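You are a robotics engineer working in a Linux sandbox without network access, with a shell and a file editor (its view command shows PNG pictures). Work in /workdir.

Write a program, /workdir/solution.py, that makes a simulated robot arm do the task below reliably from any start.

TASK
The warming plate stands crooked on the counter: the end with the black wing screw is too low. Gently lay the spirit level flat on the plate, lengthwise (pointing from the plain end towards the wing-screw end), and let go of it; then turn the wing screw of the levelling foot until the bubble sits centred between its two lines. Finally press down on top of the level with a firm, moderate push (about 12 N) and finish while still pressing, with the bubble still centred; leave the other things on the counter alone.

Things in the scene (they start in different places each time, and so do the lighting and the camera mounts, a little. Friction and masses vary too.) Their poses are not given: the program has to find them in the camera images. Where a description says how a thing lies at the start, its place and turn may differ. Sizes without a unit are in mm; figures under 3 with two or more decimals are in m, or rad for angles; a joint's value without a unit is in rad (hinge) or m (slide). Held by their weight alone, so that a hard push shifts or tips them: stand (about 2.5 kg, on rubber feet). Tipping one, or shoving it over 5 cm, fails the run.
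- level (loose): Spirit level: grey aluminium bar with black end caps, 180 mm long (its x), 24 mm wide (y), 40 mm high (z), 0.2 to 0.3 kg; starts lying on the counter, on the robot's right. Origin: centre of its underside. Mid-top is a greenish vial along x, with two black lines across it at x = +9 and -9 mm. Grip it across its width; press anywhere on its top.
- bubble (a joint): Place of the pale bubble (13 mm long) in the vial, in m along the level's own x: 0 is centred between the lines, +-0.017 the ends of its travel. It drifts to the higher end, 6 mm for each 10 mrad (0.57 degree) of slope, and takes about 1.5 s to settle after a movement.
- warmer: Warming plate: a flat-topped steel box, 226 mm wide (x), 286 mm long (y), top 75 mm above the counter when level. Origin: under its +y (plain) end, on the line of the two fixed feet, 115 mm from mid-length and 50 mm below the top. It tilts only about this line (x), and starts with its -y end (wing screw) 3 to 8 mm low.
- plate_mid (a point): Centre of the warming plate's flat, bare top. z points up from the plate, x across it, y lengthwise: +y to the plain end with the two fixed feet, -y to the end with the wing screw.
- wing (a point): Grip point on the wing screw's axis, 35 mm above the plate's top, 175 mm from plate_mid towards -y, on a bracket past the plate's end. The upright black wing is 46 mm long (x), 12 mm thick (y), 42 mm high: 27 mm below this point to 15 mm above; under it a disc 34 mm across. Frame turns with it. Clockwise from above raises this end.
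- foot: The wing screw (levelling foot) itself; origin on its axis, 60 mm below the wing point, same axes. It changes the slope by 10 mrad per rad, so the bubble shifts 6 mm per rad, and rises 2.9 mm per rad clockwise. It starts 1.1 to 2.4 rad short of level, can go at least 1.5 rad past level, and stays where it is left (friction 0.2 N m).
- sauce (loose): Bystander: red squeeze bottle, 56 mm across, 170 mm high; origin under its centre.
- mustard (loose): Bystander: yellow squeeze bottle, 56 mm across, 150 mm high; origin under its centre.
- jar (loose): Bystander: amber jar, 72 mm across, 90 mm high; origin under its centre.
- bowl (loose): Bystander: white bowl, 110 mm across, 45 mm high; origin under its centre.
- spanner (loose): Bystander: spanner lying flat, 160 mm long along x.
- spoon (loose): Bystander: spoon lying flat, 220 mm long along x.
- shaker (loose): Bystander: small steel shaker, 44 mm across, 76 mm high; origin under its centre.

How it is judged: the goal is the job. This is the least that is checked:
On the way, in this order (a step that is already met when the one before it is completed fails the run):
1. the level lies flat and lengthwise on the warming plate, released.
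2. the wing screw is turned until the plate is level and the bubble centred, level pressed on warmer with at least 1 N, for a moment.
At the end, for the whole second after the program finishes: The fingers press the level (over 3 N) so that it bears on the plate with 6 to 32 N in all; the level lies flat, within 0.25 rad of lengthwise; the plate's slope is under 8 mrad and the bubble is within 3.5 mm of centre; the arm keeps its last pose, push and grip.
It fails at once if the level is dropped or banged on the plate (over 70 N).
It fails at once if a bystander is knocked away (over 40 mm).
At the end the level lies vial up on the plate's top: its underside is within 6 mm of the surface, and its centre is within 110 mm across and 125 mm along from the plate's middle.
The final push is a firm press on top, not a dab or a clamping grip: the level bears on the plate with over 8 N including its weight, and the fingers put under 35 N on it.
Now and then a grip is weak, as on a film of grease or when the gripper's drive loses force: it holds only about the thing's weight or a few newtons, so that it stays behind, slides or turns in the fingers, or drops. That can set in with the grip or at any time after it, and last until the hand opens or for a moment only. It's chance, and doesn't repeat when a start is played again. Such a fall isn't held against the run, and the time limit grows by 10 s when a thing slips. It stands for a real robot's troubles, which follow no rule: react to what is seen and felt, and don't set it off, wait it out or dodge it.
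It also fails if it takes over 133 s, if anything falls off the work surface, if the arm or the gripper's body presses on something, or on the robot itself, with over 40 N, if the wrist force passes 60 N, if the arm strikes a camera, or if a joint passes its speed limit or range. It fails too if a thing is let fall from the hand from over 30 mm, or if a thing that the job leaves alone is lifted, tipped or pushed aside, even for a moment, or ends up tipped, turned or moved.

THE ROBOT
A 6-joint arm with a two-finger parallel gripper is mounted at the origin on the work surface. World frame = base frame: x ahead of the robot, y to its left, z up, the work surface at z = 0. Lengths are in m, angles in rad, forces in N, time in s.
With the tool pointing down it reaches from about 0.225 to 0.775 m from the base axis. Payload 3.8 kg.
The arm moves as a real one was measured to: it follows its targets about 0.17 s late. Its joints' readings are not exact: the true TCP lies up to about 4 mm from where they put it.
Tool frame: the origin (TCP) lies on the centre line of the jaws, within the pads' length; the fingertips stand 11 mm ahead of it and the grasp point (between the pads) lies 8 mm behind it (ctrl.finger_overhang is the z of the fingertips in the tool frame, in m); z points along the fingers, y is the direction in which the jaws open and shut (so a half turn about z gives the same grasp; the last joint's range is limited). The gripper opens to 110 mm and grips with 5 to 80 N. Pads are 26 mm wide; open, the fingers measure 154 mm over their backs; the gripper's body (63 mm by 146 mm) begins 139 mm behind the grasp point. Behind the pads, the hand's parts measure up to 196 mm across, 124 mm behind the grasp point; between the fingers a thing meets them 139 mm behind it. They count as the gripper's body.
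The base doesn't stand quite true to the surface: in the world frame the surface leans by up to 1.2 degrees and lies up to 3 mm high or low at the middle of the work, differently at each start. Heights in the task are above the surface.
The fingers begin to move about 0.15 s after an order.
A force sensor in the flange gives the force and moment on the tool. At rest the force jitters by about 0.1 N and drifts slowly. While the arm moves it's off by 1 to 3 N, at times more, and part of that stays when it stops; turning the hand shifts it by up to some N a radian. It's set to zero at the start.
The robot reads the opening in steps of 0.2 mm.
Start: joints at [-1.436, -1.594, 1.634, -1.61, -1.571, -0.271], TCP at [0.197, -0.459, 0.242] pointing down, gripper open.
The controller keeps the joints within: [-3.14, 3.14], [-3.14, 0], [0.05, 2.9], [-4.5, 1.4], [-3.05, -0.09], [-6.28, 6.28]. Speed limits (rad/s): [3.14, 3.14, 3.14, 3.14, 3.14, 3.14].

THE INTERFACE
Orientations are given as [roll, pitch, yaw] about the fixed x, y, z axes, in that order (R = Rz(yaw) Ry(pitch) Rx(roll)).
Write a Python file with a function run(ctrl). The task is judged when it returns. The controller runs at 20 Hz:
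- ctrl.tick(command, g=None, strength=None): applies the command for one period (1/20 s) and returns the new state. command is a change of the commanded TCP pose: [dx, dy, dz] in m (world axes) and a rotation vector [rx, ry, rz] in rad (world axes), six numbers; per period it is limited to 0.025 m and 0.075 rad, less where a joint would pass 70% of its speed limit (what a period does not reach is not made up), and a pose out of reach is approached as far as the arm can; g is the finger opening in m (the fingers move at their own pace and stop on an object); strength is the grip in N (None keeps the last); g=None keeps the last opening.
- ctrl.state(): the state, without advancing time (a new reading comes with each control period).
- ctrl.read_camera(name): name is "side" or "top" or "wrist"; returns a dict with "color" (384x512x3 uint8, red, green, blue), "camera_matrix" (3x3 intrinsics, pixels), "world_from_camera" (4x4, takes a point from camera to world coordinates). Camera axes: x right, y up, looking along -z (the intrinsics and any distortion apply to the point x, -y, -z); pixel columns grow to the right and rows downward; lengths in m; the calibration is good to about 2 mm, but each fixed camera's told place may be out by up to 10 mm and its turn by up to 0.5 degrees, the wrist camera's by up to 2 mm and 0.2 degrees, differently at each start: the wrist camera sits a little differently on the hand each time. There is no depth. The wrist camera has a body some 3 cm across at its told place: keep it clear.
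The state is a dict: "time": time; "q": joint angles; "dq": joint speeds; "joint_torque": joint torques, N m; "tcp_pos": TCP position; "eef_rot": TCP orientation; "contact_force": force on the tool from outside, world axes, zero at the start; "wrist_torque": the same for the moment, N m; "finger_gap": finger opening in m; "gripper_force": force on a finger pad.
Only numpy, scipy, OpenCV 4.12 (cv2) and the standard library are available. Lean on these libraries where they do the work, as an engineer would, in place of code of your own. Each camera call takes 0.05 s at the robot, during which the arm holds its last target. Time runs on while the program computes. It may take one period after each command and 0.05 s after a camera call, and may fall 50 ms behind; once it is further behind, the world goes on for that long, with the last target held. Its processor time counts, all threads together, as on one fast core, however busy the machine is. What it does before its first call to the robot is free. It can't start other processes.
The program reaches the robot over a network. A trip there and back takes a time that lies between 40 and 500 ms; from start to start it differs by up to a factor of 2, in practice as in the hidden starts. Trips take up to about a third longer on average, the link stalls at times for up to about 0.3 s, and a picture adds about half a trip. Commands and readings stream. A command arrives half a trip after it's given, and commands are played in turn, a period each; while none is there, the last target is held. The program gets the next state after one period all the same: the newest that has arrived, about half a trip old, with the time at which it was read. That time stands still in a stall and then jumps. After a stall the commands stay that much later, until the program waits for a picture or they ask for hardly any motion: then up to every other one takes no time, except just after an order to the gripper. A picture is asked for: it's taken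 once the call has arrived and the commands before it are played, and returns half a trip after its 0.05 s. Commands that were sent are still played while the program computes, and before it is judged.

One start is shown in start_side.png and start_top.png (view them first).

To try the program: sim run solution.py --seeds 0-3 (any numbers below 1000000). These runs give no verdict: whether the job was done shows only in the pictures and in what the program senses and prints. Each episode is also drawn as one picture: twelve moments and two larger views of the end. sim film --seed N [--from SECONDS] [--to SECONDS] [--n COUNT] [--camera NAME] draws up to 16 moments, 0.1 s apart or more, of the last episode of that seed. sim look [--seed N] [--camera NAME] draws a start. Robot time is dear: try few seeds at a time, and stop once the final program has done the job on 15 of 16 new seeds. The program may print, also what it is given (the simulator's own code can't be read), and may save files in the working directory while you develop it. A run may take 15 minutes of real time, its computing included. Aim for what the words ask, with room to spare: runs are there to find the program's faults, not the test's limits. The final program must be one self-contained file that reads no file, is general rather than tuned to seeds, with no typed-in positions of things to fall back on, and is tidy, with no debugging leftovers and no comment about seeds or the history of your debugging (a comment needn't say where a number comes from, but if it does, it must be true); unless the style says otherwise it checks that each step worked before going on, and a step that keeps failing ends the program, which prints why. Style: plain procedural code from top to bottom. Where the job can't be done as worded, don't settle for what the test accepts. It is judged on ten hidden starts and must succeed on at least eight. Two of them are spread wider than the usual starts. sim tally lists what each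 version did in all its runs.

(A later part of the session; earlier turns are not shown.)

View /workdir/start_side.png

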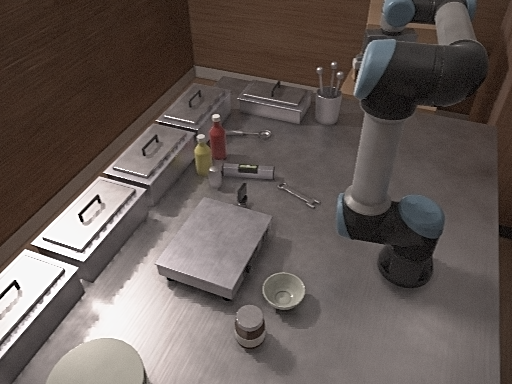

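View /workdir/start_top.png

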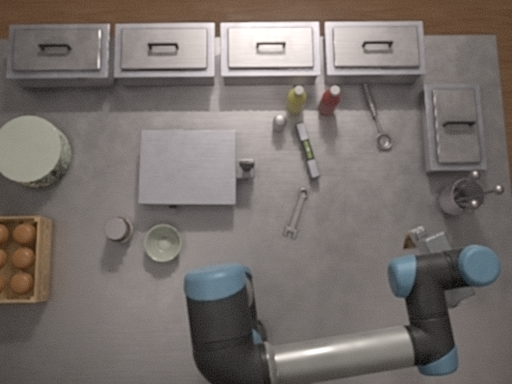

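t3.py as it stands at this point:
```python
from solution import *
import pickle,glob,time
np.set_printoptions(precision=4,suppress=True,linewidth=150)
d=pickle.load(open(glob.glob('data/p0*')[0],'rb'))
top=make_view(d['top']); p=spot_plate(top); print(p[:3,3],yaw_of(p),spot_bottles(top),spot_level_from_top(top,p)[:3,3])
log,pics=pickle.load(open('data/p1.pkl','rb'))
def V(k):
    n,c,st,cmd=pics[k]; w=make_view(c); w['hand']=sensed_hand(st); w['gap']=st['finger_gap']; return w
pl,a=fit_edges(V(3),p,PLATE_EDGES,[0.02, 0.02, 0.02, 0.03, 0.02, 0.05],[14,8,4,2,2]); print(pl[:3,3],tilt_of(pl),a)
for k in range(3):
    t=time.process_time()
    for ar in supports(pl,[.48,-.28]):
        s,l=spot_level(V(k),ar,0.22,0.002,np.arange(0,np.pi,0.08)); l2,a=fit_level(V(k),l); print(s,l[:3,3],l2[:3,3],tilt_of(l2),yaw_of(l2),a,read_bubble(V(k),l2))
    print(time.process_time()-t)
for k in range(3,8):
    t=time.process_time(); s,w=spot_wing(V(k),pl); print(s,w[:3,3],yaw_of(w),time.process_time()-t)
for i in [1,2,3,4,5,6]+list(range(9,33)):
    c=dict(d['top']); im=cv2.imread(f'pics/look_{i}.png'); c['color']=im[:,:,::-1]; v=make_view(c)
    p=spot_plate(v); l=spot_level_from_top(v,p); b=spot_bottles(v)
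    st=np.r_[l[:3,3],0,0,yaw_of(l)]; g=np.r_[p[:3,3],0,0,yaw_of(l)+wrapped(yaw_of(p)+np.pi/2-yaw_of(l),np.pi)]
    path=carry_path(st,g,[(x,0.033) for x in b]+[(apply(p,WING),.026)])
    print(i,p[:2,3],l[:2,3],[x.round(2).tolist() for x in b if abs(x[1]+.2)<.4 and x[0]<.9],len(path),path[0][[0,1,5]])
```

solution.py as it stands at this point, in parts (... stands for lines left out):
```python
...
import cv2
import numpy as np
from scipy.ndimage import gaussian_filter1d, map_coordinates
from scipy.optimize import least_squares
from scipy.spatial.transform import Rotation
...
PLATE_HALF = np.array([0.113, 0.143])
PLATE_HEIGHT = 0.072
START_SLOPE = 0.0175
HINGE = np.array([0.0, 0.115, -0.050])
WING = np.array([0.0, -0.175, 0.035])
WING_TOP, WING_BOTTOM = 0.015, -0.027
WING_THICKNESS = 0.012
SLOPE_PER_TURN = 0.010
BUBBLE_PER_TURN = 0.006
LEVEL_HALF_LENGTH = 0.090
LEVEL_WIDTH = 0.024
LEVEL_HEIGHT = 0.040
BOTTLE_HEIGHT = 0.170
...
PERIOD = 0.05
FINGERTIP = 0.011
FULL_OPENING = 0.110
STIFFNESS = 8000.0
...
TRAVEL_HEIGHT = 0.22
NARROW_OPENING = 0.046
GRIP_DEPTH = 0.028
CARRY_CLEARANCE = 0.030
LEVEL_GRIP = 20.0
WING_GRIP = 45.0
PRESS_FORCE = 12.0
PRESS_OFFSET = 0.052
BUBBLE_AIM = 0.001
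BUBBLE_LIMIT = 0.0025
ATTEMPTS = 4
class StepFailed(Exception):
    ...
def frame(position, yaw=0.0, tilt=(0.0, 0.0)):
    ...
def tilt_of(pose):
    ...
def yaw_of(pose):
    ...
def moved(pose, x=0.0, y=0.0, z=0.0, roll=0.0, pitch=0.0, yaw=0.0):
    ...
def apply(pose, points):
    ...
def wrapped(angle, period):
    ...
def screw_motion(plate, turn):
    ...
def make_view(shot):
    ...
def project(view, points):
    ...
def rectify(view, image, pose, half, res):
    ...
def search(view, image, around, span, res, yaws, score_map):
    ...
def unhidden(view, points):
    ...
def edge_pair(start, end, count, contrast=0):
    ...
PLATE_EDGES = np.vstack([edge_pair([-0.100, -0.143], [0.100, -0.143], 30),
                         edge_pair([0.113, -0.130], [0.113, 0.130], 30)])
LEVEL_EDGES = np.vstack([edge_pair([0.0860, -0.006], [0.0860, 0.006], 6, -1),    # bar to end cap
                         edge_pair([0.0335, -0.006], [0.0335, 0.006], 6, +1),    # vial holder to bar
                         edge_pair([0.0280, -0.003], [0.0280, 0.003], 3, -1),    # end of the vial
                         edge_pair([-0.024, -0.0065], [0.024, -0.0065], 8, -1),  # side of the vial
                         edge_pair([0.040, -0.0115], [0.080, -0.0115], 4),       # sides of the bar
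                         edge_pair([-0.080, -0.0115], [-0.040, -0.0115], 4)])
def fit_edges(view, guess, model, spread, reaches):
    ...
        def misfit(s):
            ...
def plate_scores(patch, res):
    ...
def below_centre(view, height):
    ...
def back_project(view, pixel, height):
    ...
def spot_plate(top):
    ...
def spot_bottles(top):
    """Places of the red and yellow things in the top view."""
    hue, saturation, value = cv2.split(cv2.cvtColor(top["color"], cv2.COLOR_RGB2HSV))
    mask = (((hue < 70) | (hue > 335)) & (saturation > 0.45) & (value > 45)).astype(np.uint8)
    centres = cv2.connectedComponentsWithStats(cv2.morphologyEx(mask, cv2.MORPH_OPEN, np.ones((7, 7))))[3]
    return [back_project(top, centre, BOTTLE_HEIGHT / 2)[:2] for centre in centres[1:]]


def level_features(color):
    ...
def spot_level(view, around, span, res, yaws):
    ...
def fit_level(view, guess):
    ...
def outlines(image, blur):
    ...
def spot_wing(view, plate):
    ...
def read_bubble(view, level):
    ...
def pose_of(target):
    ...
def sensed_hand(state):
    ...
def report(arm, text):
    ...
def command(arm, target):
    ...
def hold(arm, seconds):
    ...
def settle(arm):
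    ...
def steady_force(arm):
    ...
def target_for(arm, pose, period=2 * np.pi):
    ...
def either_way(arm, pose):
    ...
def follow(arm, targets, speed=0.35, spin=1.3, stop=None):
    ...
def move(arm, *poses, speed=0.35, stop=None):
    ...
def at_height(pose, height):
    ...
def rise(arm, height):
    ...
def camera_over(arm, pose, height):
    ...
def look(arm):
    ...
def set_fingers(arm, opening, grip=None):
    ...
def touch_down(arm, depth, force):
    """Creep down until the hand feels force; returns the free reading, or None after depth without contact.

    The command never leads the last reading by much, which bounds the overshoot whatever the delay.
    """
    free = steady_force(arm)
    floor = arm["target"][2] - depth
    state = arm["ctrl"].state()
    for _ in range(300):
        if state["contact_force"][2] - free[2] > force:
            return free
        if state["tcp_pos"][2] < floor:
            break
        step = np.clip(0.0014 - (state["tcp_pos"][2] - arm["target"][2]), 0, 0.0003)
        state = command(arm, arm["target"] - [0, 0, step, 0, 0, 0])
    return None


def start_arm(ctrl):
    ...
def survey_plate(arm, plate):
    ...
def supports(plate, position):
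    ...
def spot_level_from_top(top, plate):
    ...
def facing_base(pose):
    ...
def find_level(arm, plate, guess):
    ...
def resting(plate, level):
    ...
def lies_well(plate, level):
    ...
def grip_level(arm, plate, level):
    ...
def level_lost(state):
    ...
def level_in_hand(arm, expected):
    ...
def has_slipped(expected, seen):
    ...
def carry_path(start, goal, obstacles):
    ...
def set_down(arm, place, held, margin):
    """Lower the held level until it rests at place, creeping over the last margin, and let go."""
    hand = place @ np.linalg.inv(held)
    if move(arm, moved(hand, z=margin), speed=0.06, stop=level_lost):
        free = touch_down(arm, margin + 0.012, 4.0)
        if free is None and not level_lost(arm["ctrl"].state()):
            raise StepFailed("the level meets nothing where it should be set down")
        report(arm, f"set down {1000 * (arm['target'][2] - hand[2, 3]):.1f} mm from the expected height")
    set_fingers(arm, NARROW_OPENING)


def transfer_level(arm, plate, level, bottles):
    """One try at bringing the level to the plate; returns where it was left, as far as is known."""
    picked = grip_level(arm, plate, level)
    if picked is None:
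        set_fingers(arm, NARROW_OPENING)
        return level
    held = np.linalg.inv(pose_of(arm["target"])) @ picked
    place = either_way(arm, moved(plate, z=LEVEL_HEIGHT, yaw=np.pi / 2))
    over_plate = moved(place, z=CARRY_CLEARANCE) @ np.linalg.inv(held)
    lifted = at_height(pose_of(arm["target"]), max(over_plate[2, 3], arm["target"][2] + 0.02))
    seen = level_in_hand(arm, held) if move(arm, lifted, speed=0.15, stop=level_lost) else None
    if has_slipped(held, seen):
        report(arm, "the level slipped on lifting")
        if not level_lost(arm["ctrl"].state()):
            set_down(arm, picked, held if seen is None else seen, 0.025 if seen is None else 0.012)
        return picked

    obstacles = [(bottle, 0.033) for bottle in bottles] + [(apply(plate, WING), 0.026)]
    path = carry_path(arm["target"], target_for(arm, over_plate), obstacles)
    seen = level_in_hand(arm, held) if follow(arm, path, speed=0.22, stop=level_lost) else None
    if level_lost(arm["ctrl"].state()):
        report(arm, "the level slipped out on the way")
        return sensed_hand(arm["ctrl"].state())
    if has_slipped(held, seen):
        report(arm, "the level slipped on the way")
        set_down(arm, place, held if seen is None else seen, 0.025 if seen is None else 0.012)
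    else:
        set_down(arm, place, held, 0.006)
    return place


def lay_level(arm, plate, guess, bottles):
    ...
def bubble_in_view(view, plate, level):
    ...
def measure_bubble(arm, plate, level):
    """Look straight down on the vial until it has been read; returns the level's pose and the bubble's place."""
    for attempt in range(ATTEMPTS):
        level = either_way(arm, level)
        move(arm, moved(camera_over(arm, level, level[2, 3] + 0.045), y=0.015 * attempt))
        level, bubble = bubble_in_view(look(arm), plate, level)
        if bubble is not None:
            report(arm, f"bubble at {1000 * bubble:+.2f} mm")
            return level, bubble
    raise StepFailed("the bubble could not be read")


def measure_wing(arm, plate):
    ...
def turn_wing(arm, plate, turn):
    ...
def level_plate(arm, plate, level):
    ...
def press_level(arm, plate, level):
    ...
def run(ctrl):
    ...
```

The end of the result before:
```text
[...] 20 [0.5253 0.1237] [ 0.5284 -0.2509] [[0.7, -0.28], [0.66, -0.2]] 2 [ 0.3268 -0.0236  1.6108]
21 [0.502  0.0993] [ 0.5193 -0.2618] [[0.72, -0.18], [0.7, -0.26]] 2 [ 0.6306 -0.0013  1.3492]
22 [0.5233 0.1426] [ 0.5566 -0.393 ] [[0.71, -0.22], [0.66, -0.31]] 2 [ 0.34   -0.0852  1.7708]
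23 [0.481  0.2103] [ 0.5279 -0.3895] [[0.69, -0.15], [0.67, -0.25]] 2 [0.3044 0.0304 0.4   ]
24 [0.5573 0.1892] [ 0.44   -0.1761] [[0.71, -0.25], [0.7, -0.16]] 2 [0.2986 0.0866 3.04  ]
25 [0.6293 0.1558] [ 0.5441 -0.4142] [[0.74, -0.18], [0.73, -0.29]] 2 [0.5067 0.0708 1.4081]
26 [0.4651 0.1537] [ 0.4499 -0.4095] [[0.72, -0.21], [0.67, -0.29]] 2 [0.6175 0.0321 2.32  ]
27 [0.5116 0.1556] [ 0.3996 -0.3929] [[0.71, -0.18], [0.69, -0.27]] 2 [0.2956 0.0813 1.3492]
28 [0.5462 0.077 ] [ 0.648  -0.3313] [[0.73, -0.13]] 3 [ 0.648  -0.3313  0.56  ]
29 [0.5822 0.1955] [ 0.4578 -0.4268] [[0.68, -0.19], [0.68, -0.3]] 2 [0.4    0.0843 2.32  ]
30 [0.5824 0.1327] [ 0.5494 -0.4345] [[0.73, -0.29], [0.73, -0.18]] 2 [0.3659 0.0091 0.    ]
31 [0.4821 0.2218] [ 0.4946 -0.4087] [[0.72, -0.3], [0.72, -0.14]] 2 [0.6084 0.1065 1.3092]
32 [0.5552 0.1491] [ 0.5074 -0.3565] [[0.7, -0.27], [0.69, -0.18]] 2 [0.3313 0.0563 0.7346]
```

```bash
cd /workdir; python3 - <<'E'
s=open('solution.py').read()
s=s.replace("""    hue, saturation, value = cv2.split(cv2.cvtColor(top["color"], cv2.COLOR_RGB2HSV))
    mask = (((hue < 70) | (hue > 335)) & (saturation > 0.45) & (value > 45)).astype(np.uint8)
""","""    balanced = cv2.GaussianBlur(top["color"], (0, 0), 1.0) / np.median(top["color"], axis=(0, 1))
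    hue, saturation, _ = cv2.split(cv2.cvtColor(balanced.astype(np.float32), cv2.COLOR_RGB2HSV))
    mask = (((hue < 75) | (hue > 330)) & (saturation > 0.27)).astype(np.uint8)
""")
open('solution.py','w').write(s)
E
python3 t3.py | tail -30; cat solution.py rec.py > dev.py; sim run dev.py --seeds 0
```

```text
1 [0.4847 0.1943] [ 0.4804 -0.2785] [[0.71, -0.12], [0.69, -0.28], [0.26, -0.48]] 2 [0.5626 0.1179 1.2692]
2 [0.5311 0.1905] [ 0.4675 -0.4073] [[0.71, -0.15], [0.7, -0.31]] 2 [0.3393 0.0516 0.08  ]
3 [0.5056 0.1617] [ 0.525  -0.3255] [[0.71, -0.2], [0.68, -0.29], [0.28, -0.52]] 2 [ 0.3553 -0.0019  0.64  ]
4 [0.5524 0.1163] [ 0.4214 -0.2104] [[0.73, -0.3], [0.72, -0.17], [0.29, -0.48]] 2 [0.4469 0.073  1.6908]
5 [0.5375 0.2103] [ 0.3899 -0.3095] [[0.69, -0.14], [0.69, -0.24]] 2 [ 0.4237  0.1504 -1.0181]
6 [0.5173 0.2219] [ 0.6318 -0.3415] [[0.72, -0.26], [0.71, -0.19], [0.28, -0.47]] 3 [ 0.6318 -0.3415  2.88  ]
9 [0.4559 0.2514] [ 0.4793 -0.3659] [[0.67, -0.13], [0.67, -0.3]] 2 [0.3076 0.1428 2.88  ]
10 [0.5828 0.2411] [ 0.381  -0.3734] [[0.69, -0.17], [0.68, -0.33]] 2 [0.3619 0.1338 0.4   ]
11 [0.5304 0.1788] [ 0.5706 -0.2102] [[0.7, -0.16], [0.68, -0.3]] 2 [0.3505 0.0243 1.7308]
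12 [0.5411 0.1033] [ 0.4597 -0.3468] [[0.7, -0.18], [0.68, -0.26], [0.24, -0.5]] 2 [ 0.3404 -0.0418  0.16  ]
13 [0.5125 0.0741] [ 0.5761 -0.2877] [[0.7, -0.3], [0.68, -0.06]] 3 [ 0.5761 -0.2877  0.4   ]
14 [0.549  0.2163] [ 0.3718 -0.3834] [[0.73, -0.19], [0.72, -0.32]] 2 [ 0.6604 -0.0036  2.4   ]
15 [0.6091 0.1876] [ 0.6021 -0.2458] [[0.71, -0.33], [0.68, -0.17]] 2 [ 0.4056 -0.0691  1.7708]
16 [0.4903 0.0982] [ 0.5065 -0.3352] [[0.7, -0.25], [0.7, -0.16]] 2 [0.3384 0.0415 1.8681]
17 [0.5026 0.1843] [ 0.5461 -0.407 ] [[0.69, -0.17], [0.67, -0.33]] 2 [0.3244 0.0487 1.7708]
18 [0.4741 0.1515] [ 0.5565 -0.3416] [[0.71, -0.13], [0.7, -0.28]] 2 [ 0.3153 -0.0551  0.4   ]
19 [0.6119 0.1434] [ 0.5199 -0.3983] [[0.68, -0.22], [0.66, -0.29]] 2 [0.4059 0.0325 3.04  ]
20 [0.5253 0.1237] [ 0.5284 -0.2509] [[0.7, -0.28], [0.66, -0.2], [0.26, -0.48]] 2 [ 0.3268 -0.0236  1.6108]
21 [0.502  0.0993] [ 0.5193 -0.2618] [[0.72, -0.17], [0.7, -0.26]] 2 [ 0.6306 -0.0013  1.3492]
22 [0.5233 0.1426] [ 0.5566 -0.393 ] [[0.7, -0.22], [0.66, -0.31]] 2 [ 0.34   -0.0852  1.7708]
23 [0.481  0.2103] [ 0.5279 -0.3895] [[0.69, -0.15], [0.66, -0.25]] 2 [0.3044 0.0304 0.4   ]
24 [0.5573 0.1892] [ 0.44   -0.1761] [[0.7, -0.24], [0.7, -0.16]] 2 [0.2986 0.0866 3.04  ]
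25 [0.6293 0.1558] [ 0.5441 -0.4142] [[0.74, -0.17], [0.73, -0.29], [0.28, -0.5]] 2 [0.5067 0.0708 1.4081]
26 [0.4651 0.1537] [ 0.4499 -0.4095] [[0.71, -0.2], [0.67, -0.29]] 2 [0.6175 0.0321 1.8346]
27 [0.5116 0.1556] [ 0.3996 -0.3929] [[0.7, -0.18], [0.69, -0.26]] 2 [0.2956 0.0813 1.3492]
28 [0.5462 0.077 ] [ 0.648  -0.3313] [[0.73, -0.13], [0.68, -0.22]] 3 [ 0.648  -0.3313  0.56  ]
29 [0.5822 0.1955] [ 0.4578 -0.4268] [[0.68, -0.19], [0.68, -0.3]] 2 [0.4    0.0843 2.32  ]
30 [0.5824 0.1327] [ 0.5494 -0.4345] [[0.73, -0.29], [0.73, -0.18]] 2 [0.3659 0.0091 0.    ]
31 [0.4821 0.2218] [ 0.4946 -0.4087] [[0.71, -0.3], [0.71, -0.14]] 2 [0.6084 0.1065 1.3092]
32 [0.5552 0.1491] [ 0.5074 -0.3565] [[0.7, -0.27], [0.69, -0.18], [0.26, -0.52]] 2 [0.3313 0.0563 0.7346]
seed 0: ran (56.86 s, 2.23 s of it while the program computed)
  peaks (forces smoothed over 0.04 s; joint_speed as a share of its limit): {'wrist_N': 13.25, 'joint_speed': 0.57}
  printed:
       4.9 s  plate at [0.4798 0.1993 0.0767], tilt [ 0.026 -0.013], agreement 1.00
       9.3 s  level at [ 0.4795 -0.2731  0.0418], score 0.87, agreement 1.00
      11.4 s  close up at [ 0.4795 -0.2736  0.0418], agreement 1.00
      13.4 s  gripped, gap 22.8 mm
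      15.5 s  in hand at [-0.0002 -0.0002  0.0163], pitch -0.033, agreement 0.90
      19.2 s  in hand at [-0.0002 -0.0001  0.0163], pitch -0.031, agreement 0.92
      22.2 s  set down 2.6 mm from the expected height
      24.7 s  laid at [0.479  0.1983 0.1199], agreement 0.98
      26.3 s  bubble at +10.60 mm
      28.4 s  wing at [0.4285 0.0277 0.1066], yaw 1.43, score 0.46
      32.4 s  wing at [0.4303 0.03   0.1066], yaw 1.43, score 0.49
      34.8 s  wing gripped, gap 10.0 mm; turning +1.77 rad
      42.0 s  bubble at -0.10 mm
      49.4 s  push error [-2.1 -0.5 -2.1] N
      50.7 s  push error [-1.6 -0.3 -1. ] N
      52.2 s  push error [-0.9 -0.2 -0.6] N
      55.2 s  pressing with 11.2 N, bubble at -0.00040000000000011684
      55.2 s  done
    data/r_1799221395951.pkl
seed 0 drawn, picture: /workdir/pics/film_3_0.png
1 run
```

```bash
cd /workdir; cat > show.py <<'E'
import sys,pickle,cv2,numpy as np
import matplotlib; matplotlib.use('Agg'); import matplotlib.pyplot as plt
log,pics=pickle.load(open(sys.argv[1],'rb'))
im=[cv2.putText(np.ascontiguousarray(p[1]['color'][:,:,::-1]),'%d %.1f'%(i,p[2]['time']),(5,20),0,0.7,(0,255,255),2) for i,p in enumerate(pics)][2:]
while len(im)%4: im.append(im[0]*0)
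cv2.imwrite('m.png',np.vstack([np.hstack(im[i:i+4]) for i in range(0,len(im),4)]))
t=[l[2]['time'] for l in log]; f,a=plt.subplots(4,1,figsize=(16,10),sharex=True)
a[0].plot(t,[l[2]['contact_force'] for l in log]); a[1].plot(t,[l[2]['wrist_torque'] for l in log]); a[2].plot(t,[[l[2]['finger_gap']*1000,l[2]['gripper_force']] for l in log]); a[3].plot(t,[l[2]['tcp_pos'][2] for l in log])
for x in a:x.grid()
plt.tight_layout(); plt.savefig('a.png',dpi=100)
E
python3 show.py data/r_1799221395951.pkl
```

View /workdir/m.png

View /workdir/a.png

View /workdir/pics/film_3_0.png

```text
Traceback (most recent call last):
  File "/workdir/show.py", line 2, in <module>
    import matplotlib; matplotlib.use('Agg'); import matplotlib.pyplot as plt
    ^^^^^^^^^^^^^^^^^
ModuleNotFoundError: No module named 'matplotlib'
```

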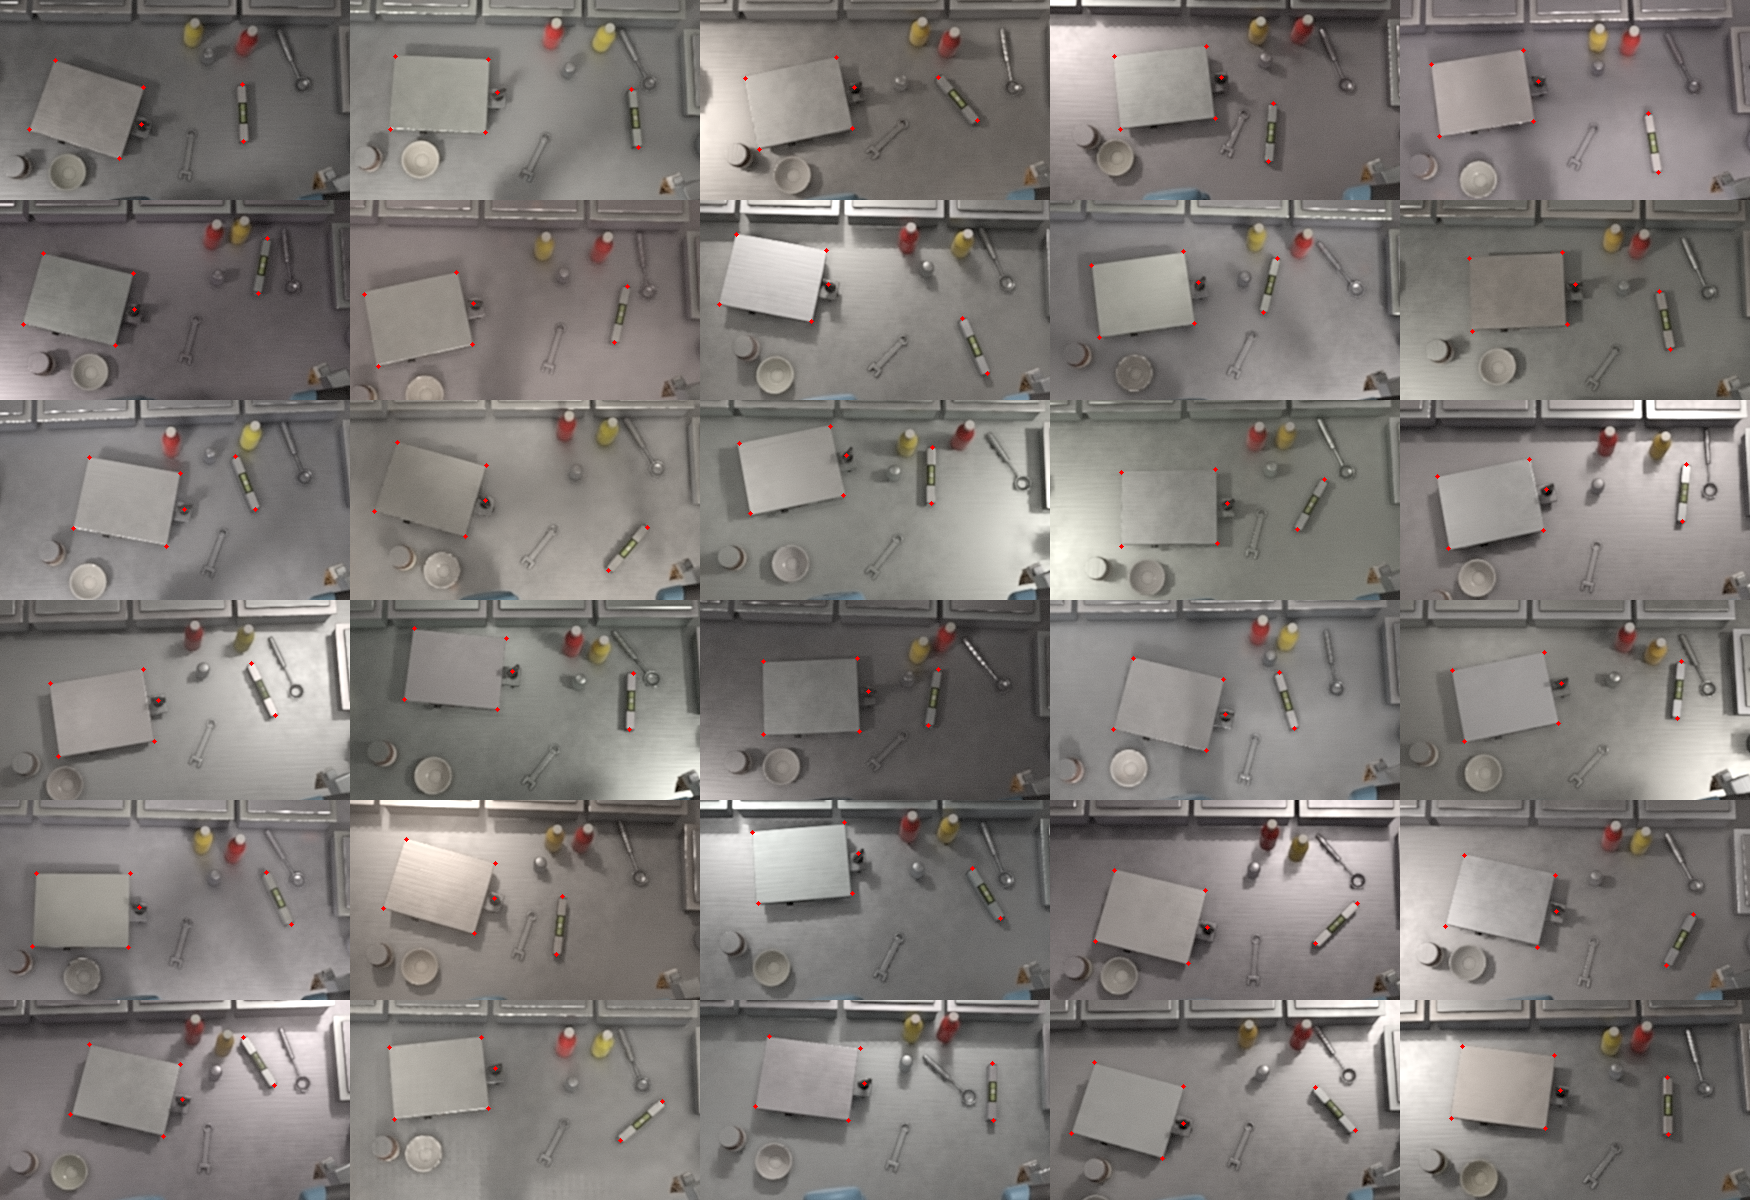

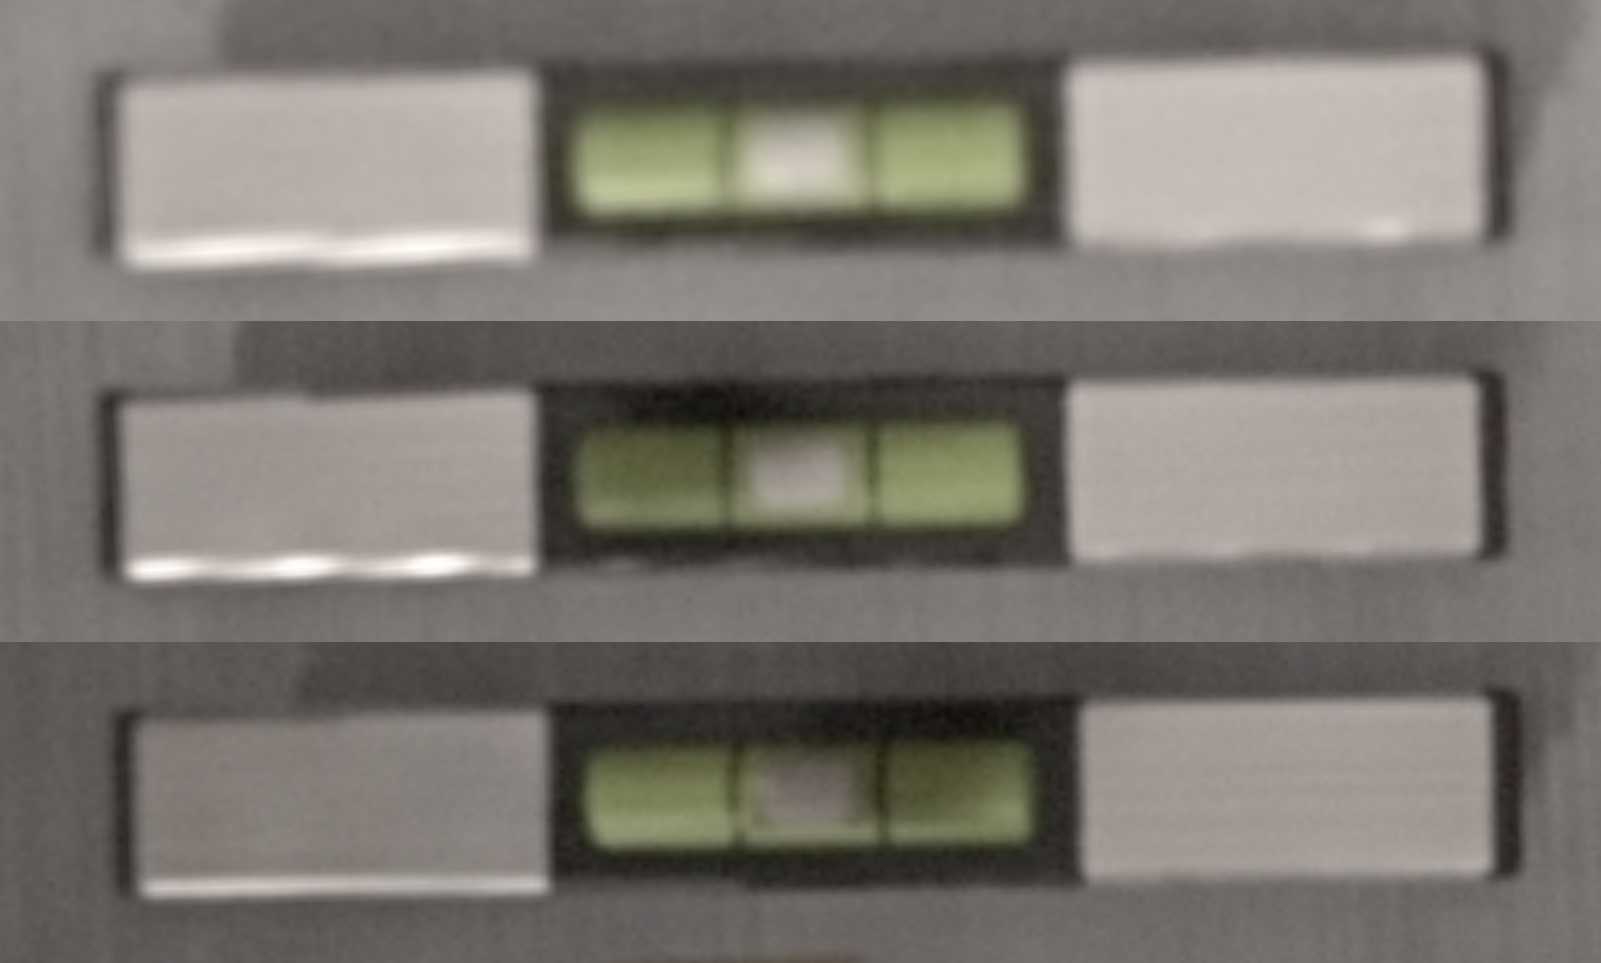

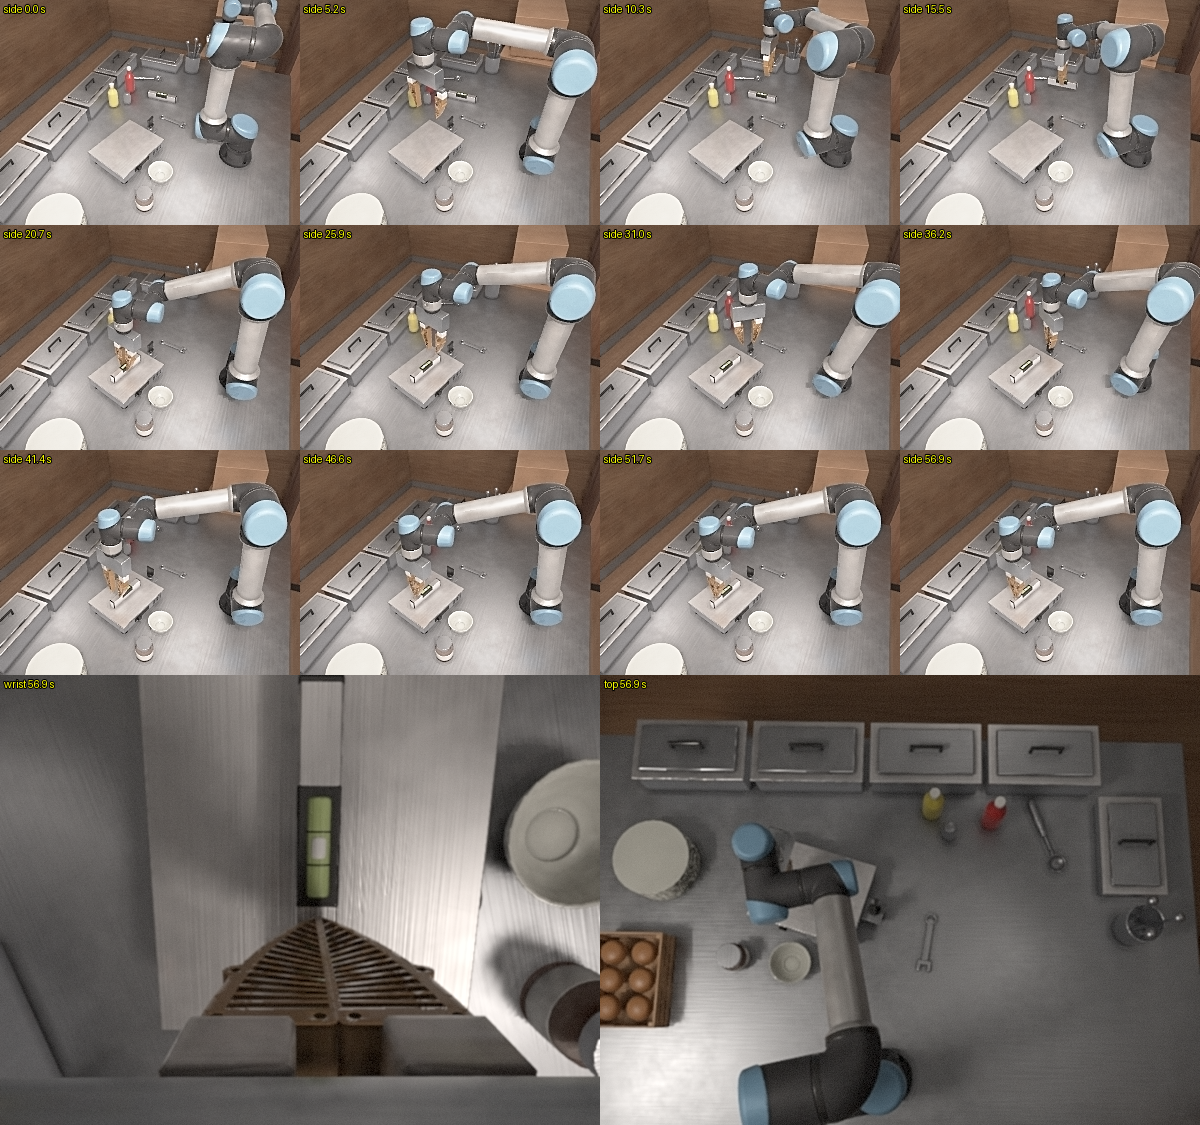

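```bash
cd /workdir; cat > show.py <<'E'
import sys,pickle,cv2,numpy as np
log,pics=pickle.load(open(sys.argv[1],'rb'))
im=[cv2.putText(np.ascontiguousarray(p[1]['color'][:,:,::-1]),'%d %.1f'%(i,p[2]['time']),(5,20),0,0.7,(0,255,255),2) for i,p in enumerate(pics)][2:]
while len(im)%4: im.append(im[0]*0)
cv2.imwrite('m.png',np.vstack([np.hstack(im[i:i+4]) for i in range(0,len(im),4)]))
t=np.array([l[2]['time'] for l in log]); out=[]
for y in [[l[2]['contact_force'] for l in log],[l[2]['wrist_torque'] for l in log],[[l[2]['finger_gap']*1000,l[2]['gripper_force']] for l in log],[[l[2]['tcp_pos'][2]] for l in log]]:
    y=np.array(y); I=np.full((250,1600,3),255,np.uint8); lo,hi=y.min(),y.max()
    X=lambda t_:60+t_/t[-1]*1530; Y=lambda v:240-(v-lo)/(hi-lo)*230
    for k in np.arange(0,t[-1],5): cv2.line(I,(int(X(k)),0),(int(X(k)),250),(220,)*3); cv2.putText(I,'%d'%k,(int(X(k)),248),0,.4,(0,0,0))
    for v in np.linspace(lo,hi,6): cv2.line(I,(60,int(Y(v))),(1600,int(Y(v))),(220,)*3); cv2.putText(I,'%.2f'%v,(0,int(Y(v))+4),0,.4,(0,0,0))
    for j in range(y.shape[1]): cv2.polylines(I,[np.c_[X(t),Y(y[:,j])].astype(np.int32)],False,[(0,0,255),(0,160,0),(255,0,0)][j])
    out.append(I)
cv2.imwrite('a.png',np.vstack(out))
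E
python3 show.py data/r_1799221395951.pkl
```

View /workdir/m.png

View /workdir/a.png

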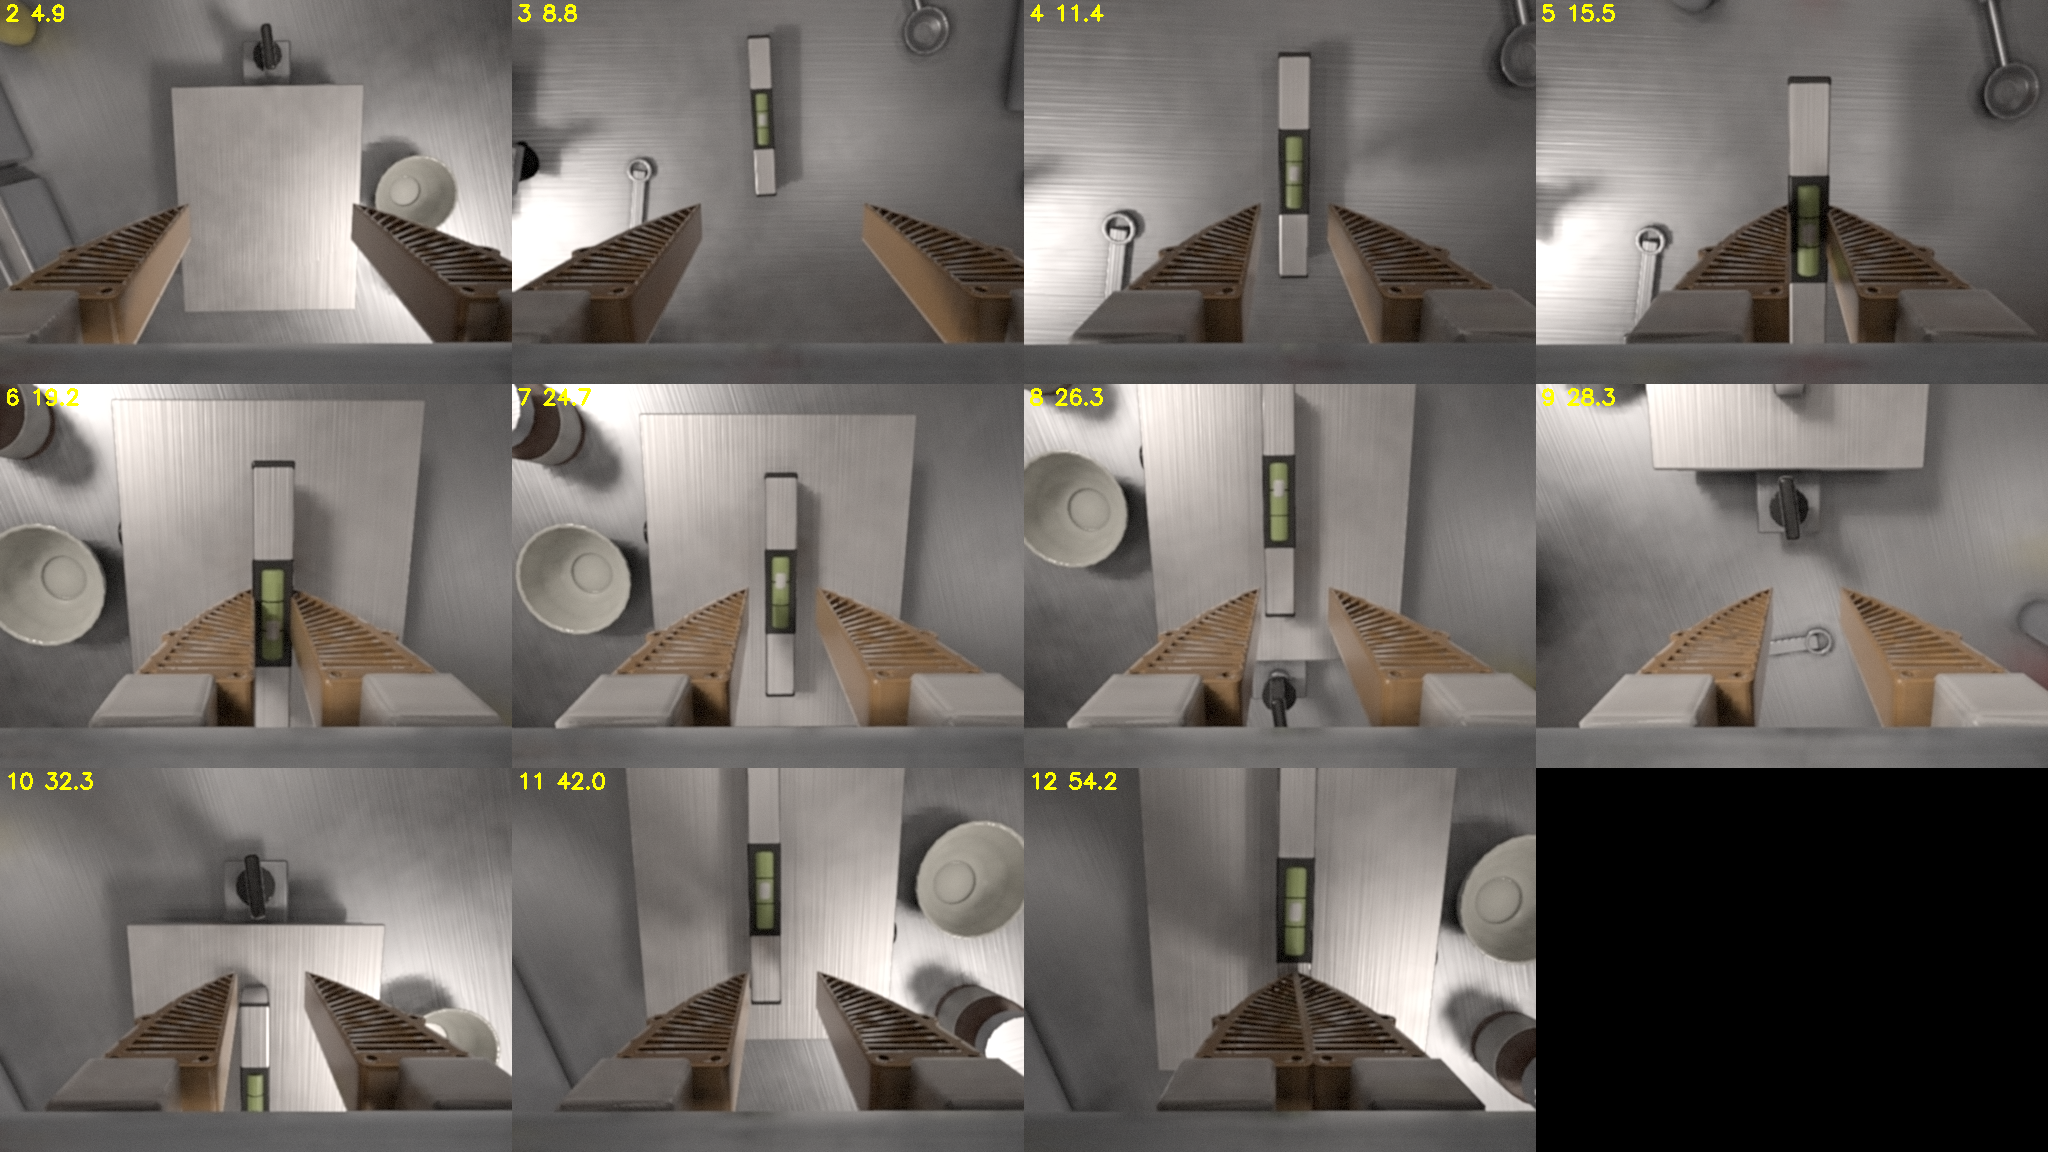

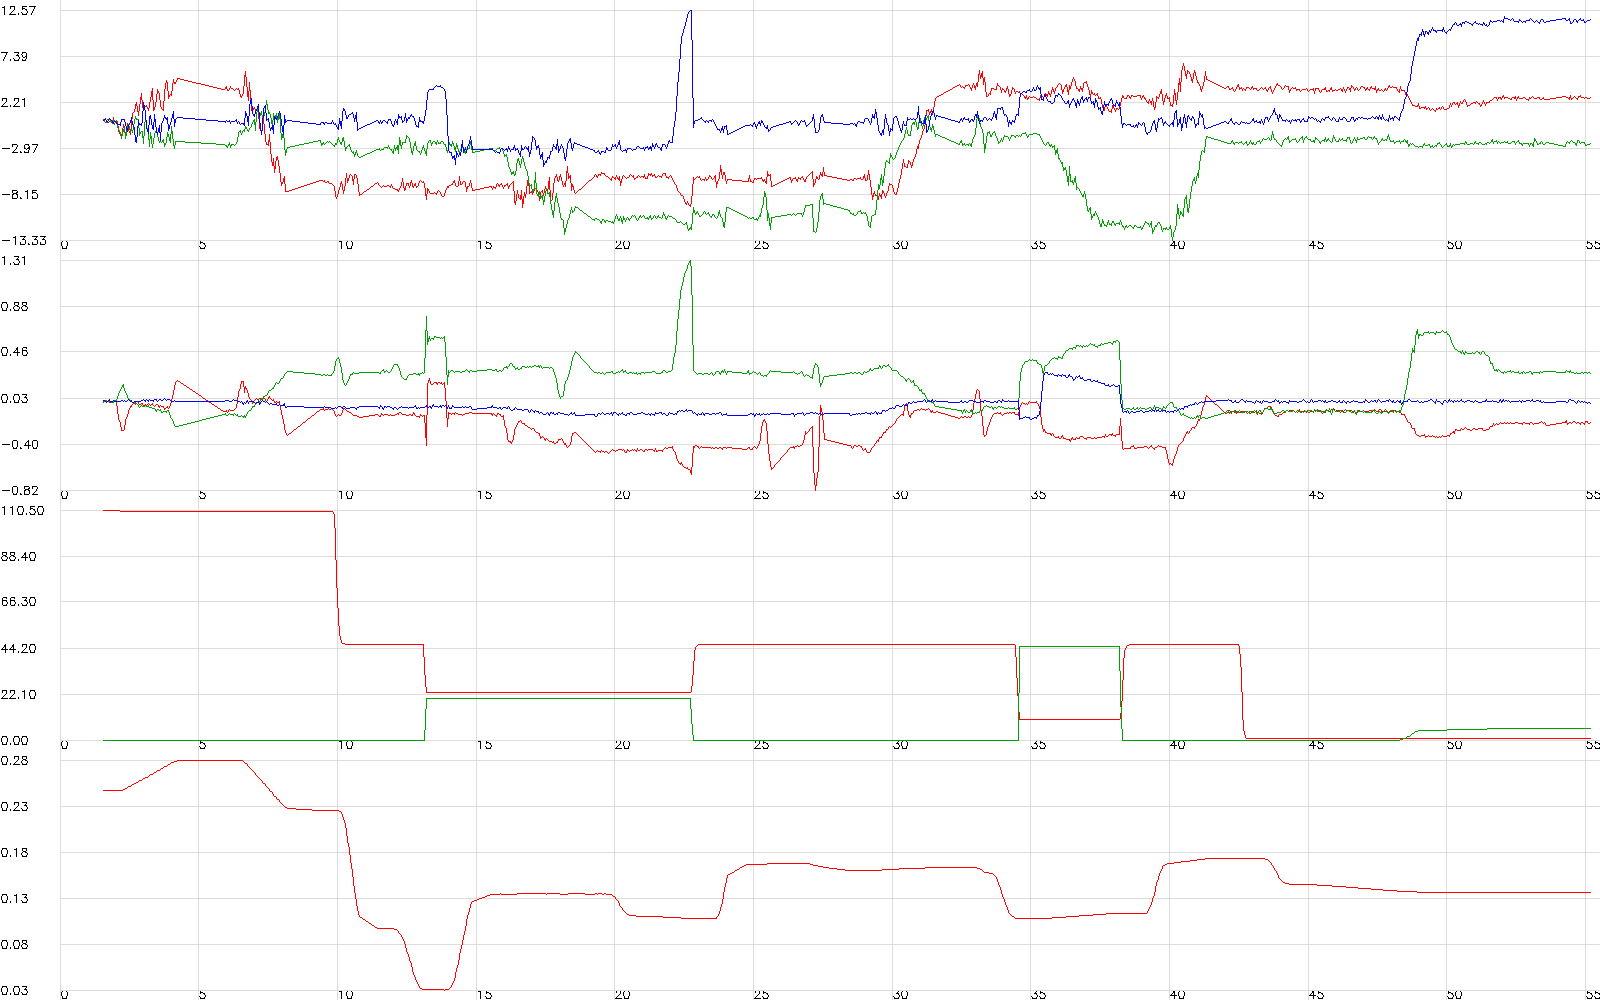

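```bash
cd /workdir; python3 - <<'E'
s=open('solution.py').read()
s=s.replace("move(arm, moved(camera_over(arm, level, level[2, 3] + 0.045), y=0.015 * attempt))","move(arm, moved(camera_over(arm, level, level[2, 3] + 0.05), x=-0.02, y=0.015 * attempt))")
s=s.replace("set_down(arm, place, held, 0.006)","set_down(arm, place, held, 0.008)")
s=s.replace("np.clip(0.0014 -","np.clip(0.0012 -").replace("margin + 0.012, 4.0)","margin + 0.012, 3.5)")
open('solution.py','w').write(s)
E
cat solution.py rec.py > dev.py; sim run dev.py --seeds 1-5
```

```text
seed 1: ran (52.2 s, 2.16 s of it while the program computed)
  peaks (forces smoothed over 0.04 s; joint_speed as a share of its limit): {'wrist_N': 11.66, 'joint_speed': 0.54}
  printed:
       4.2 s  plate at [0.5352 0.1772 0.0689], tilt [0.02  0.006], agreement 1.00
       8.5 s  level at [ 0.4765 -0.4161  0.0412], score 0.84, agreement 1.00
      10.3 s  close up at [ 0.4766 -0.4168  0.0416], agreement 0.92
      12.2 s  gripped, gap 22.8 mm
      13.9 s  in hand at [-0.0004 -0.0016  0.0167], pitch -0.044, agreement 0.87
      18.4 s  in hand at [-0.0005 -0.0024  0.0166], pitch -0.044, agreement 0.79
      21.4 s  set down 2.9 mm from the expected height
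      23.4 s  laid at [0.5377 0.1763 0.1122], agreement 0.95
      24.7 s  bubble at +13.10 mm
      26.4 s  wing at [0.5326 0.001  0.1004], yaw -1.09, score 0.56
      30.2 s  wing at [ 0.5284 -0.0018  0.1004], yaw -1.09, score 0.55
      32.6 s  wing gripped, gap 10.0 mm; turning +2.18 rad
      39.8 s  bubble at -0.60 mm
      45.8 s  push error [-1.9 -0.7 -3.8] N
      47.0 s  push error [-1.8 -0.9 -1.6] N
      48.2 s  push error [-1.3 -0.8 -0.7] N
      50.7 s  pressing with 11.4 N, bubble at -0.0007000000000001146
      50.7 s  done
    data/r_1799221471748.pkl
seed 2: ran (55.94 s, 2.12 s of it while the program computed)
  peaks (forces smoothed over 0.04 s; joint_speed as a share of its limit): {'wrist_N': 11.58, 'joint_speed': 0.55}
  printed:
       4.8 s  plate at [0.494  0.1895 0.0714], tilt [0.041 0.018], agreement 0.99
       9.1 s  level at [ 0.5118 -0.2919  0.0372], score 0.82, agreement 0.97
      11.1 s  close up at [ 0.5117 -0.2919  0.0371], agreement 0.98
      13.1 s  gripped, gap 22.8 mm
      15.1 s  in hand at [ 0.0001 -0.0015  0.0162], pitch -0.017, agreement 0.87
      19.1 s  in hand at [ 0.0001 -0.0004  0.0164], pitch -0.018, agreement 0.97
      22.0 s  set down 4.5 mm from the expected height
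      24.4 s  laid at [0.4948 0.1877 0.1163], agreement 0.98
      25.9 s  bubble at +11.00 mm
      27.9 s  wing at [0.5337 0.0135 0.0985], yaw -1.15, score 0.47
      31.8 s  wing at [0.533  0.0176 0.0986], yaw -1.18, score 0.49
      34.2 s  wing gripped, gap 10.0 mm; turning +1.83 rad
      41.4 s  bubble at -0.50 mm
      48.8 s  push error [-2.5 -0.4 -3.6] N
      50.1 s  push error [-2.1 -0.4 -1.5] N
      51.5 s  push error [-1.5 -0.2 -0.7] N
      54.3 s  pressing with 11.2 N, bubble at -0.0005000000000001132
      54.3 s  done
    data/r_1799221470167.pkl
seed 3: ran (54.93 s, 2.15 s of it while the program computed)
  peaks (forces smoothed over 0.04 s; joint_speed as a share of its limit): {'wrist_N': 11.77, 'joint_speed': 0.6}
  printed:
       4.6 s  plate at [0.5289 0.1209 0.0711], tilt [ 0.029 -0.016], agreement 1.00
       8.5 s  level at [ 0.3977 -0.2082  0.0373], score 0.86, agreement 1.00
      10.6 s  close up at [ 0.3978 -0.2085  0.0373], agreement 0.94
      12.6 s  gripped, gap 22.5 mm
      14.6 s  in hand at [-0.     -0.0019  0.0165], pitch -0.016, agreement 0.90
      17.8 s  in hand at [-0.0001 -0.0013  0.0164], pitch -0.017, agreement 0.97
      21.1 s  set down 3.8 mm from the expected height
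      23.5 s  laid at [0.5293 0.1198 0.1151], agreement 0.90
      25.0 s  bubble at +8.60 mm
      27.0 s  wing at [ 0.5528 -0.0539  0.1014], yaw 1.46, score 0.47
      30.9 s  wing at [ 0.5516 -0.0553  0.1014], yaw 1.46, score 0.46
      33.2 s  wing gripped, gap 10.0 mm; turning +1.43 rad
      39.8 s  bubble at -0.50 mm
      47.7 s  push error [-2.4  0.2 -3.6] N
      49.1 s  push error [-2.3  0.  -1.2] N
      50.4 s  push error [-1.4  0.1 -0.8] N
      53.3 s  pressing with 11.0 N, bubble at -0.000700000000000115
      53.3 s  done
    data/r_1799221468692.pkl
seed 4: ran (50.93 s, 2.1 s of it while the program computed)
  peaks (forces smoothed over 0.04 s; joint_speed as a share of its limit): {'wrist_N': 11.57, 'joint_speed': 0.56}
  printed:
       4.3 s  plate at [0.5631 0.2048 0.072 ], tilt [0.008 0.007], agreement 1.00
       8.4 s  level at [ 0.4011 -0.3129  0.0441], score 0.90, agreement 0.90
      10.2 s  close up at [ 0.4013 -0.3133  0.0444], agreement 0.89
      12.0 s  gripped, gap 22.8 mm
      13.9 s  in hand at [-0.0001 -0.0013  0.0158], pitch -0.023, agreement 0.80
      17.7 s  in hand at [-0.0002 -0.002   0.0161], pitch -0.038, agreement 0.87
      21.0 s  set down 2.0 mm from the expected height
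      23.0 s  laid at [0.5643 0.2047 0.1147], agreement 0.95
      24.3 s  bubble at +7.80 mm
      26.0 s  wing at [0.5903 0.0306 0.1054], yaw 1.35, score 0.65
      29.7 s  wing at [0.5886 0.03   0.1054], yaw 1.35, score 0.65
      31.9 s  wing gripped, gap 10.0 mm; turning +1.30 rad
      38.0 s  bubble at -0.50 mm
      43.4 s  push error [-1.8 -1.  -3.7] N
      44.5 s  push error [-1.8 -0.9 -1.9] N
      45.8 s  push error [-1.3 -0.9 -1.2] N
      47.0 s  push error [-1.  -0.4 -0.5] N
      49.4 s  pressing with 11.4 N, bubble at -0.0007000000000001155
      49.4 s  done
    data/r_1799221470179.pkl
seed 5: ran (55.1 s, 2.03 s of it while the program computed)
  peaks (forces smoothed over 0.04 s; joint_speed as a share of its limit): {'wrist_N': 11.3, 'joint_speed': 0.53}
  printed:
       4.4 s  plate at [0.5101 0.216  0.072 ], tilt [ 0.047 -0.012], agreement 1.00
       8.5 s  level at [ 0.6265 -0.3526  0.0345], score 0.82, agreement 1.00
      10.4 s  close up at [ 0.6267 -0.3526  0.0343], agreement 0.98
      12.2 s  gripped, gap 22.8 mm
      14.2 s  in hand at [-0.0003 -0.0002  0.0168], pitch -0.025, agreement 0.95
      18.9 s  in hand at [-0.0004 -0.      0.0165], pitch -0.028, agreement 0.92
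      21.9 s  set down 3.0 mm from the expected height
      24.1 s  laid at [0.5099 0.2136 0.1157], agreement 0.95
      25.4 s  bubble at +15.00 mm
      27.1 s  wing at [0.4696 0.0445 0.0984], yaw -0.98, score 0.55
      30.9 s  wing at [0.47   0.0466 0.0985], yaw -0.98, score 0.52
      33.5 s  wing gripped, gap 10.0 mm; turning +2.50 rad
      41.2 s  bubble at -0.60 mm
      47.2 s  push error [-2.3 -0.7 -3.7] N
      48.5 s  push error [-2.  -0.6 -1.7] N
      49.7 s  push error [-1.6 -0.5 -1.1] N
      51.0 s  push error [-1.  -0.3 -0.7] N
      53.6 s  pressing with 11.2 N, bubble at -0.0006000000000001143
      53.6 s  done
    data/r_1799221504704.pkl
seed 1 drawn, picture: /workdir/pics/film_8_1.png
seed 2 drawn, picture: /workdir/pics/film_8_2.png
seed 3 drawn, picture: /workdir/pics/film_8_3.png
seed 4 drawn, picture: /workdir/pics/film_8_4.png
seed 5 drawn, picture: /workdir/pics/film_8_5.png
5 run
```

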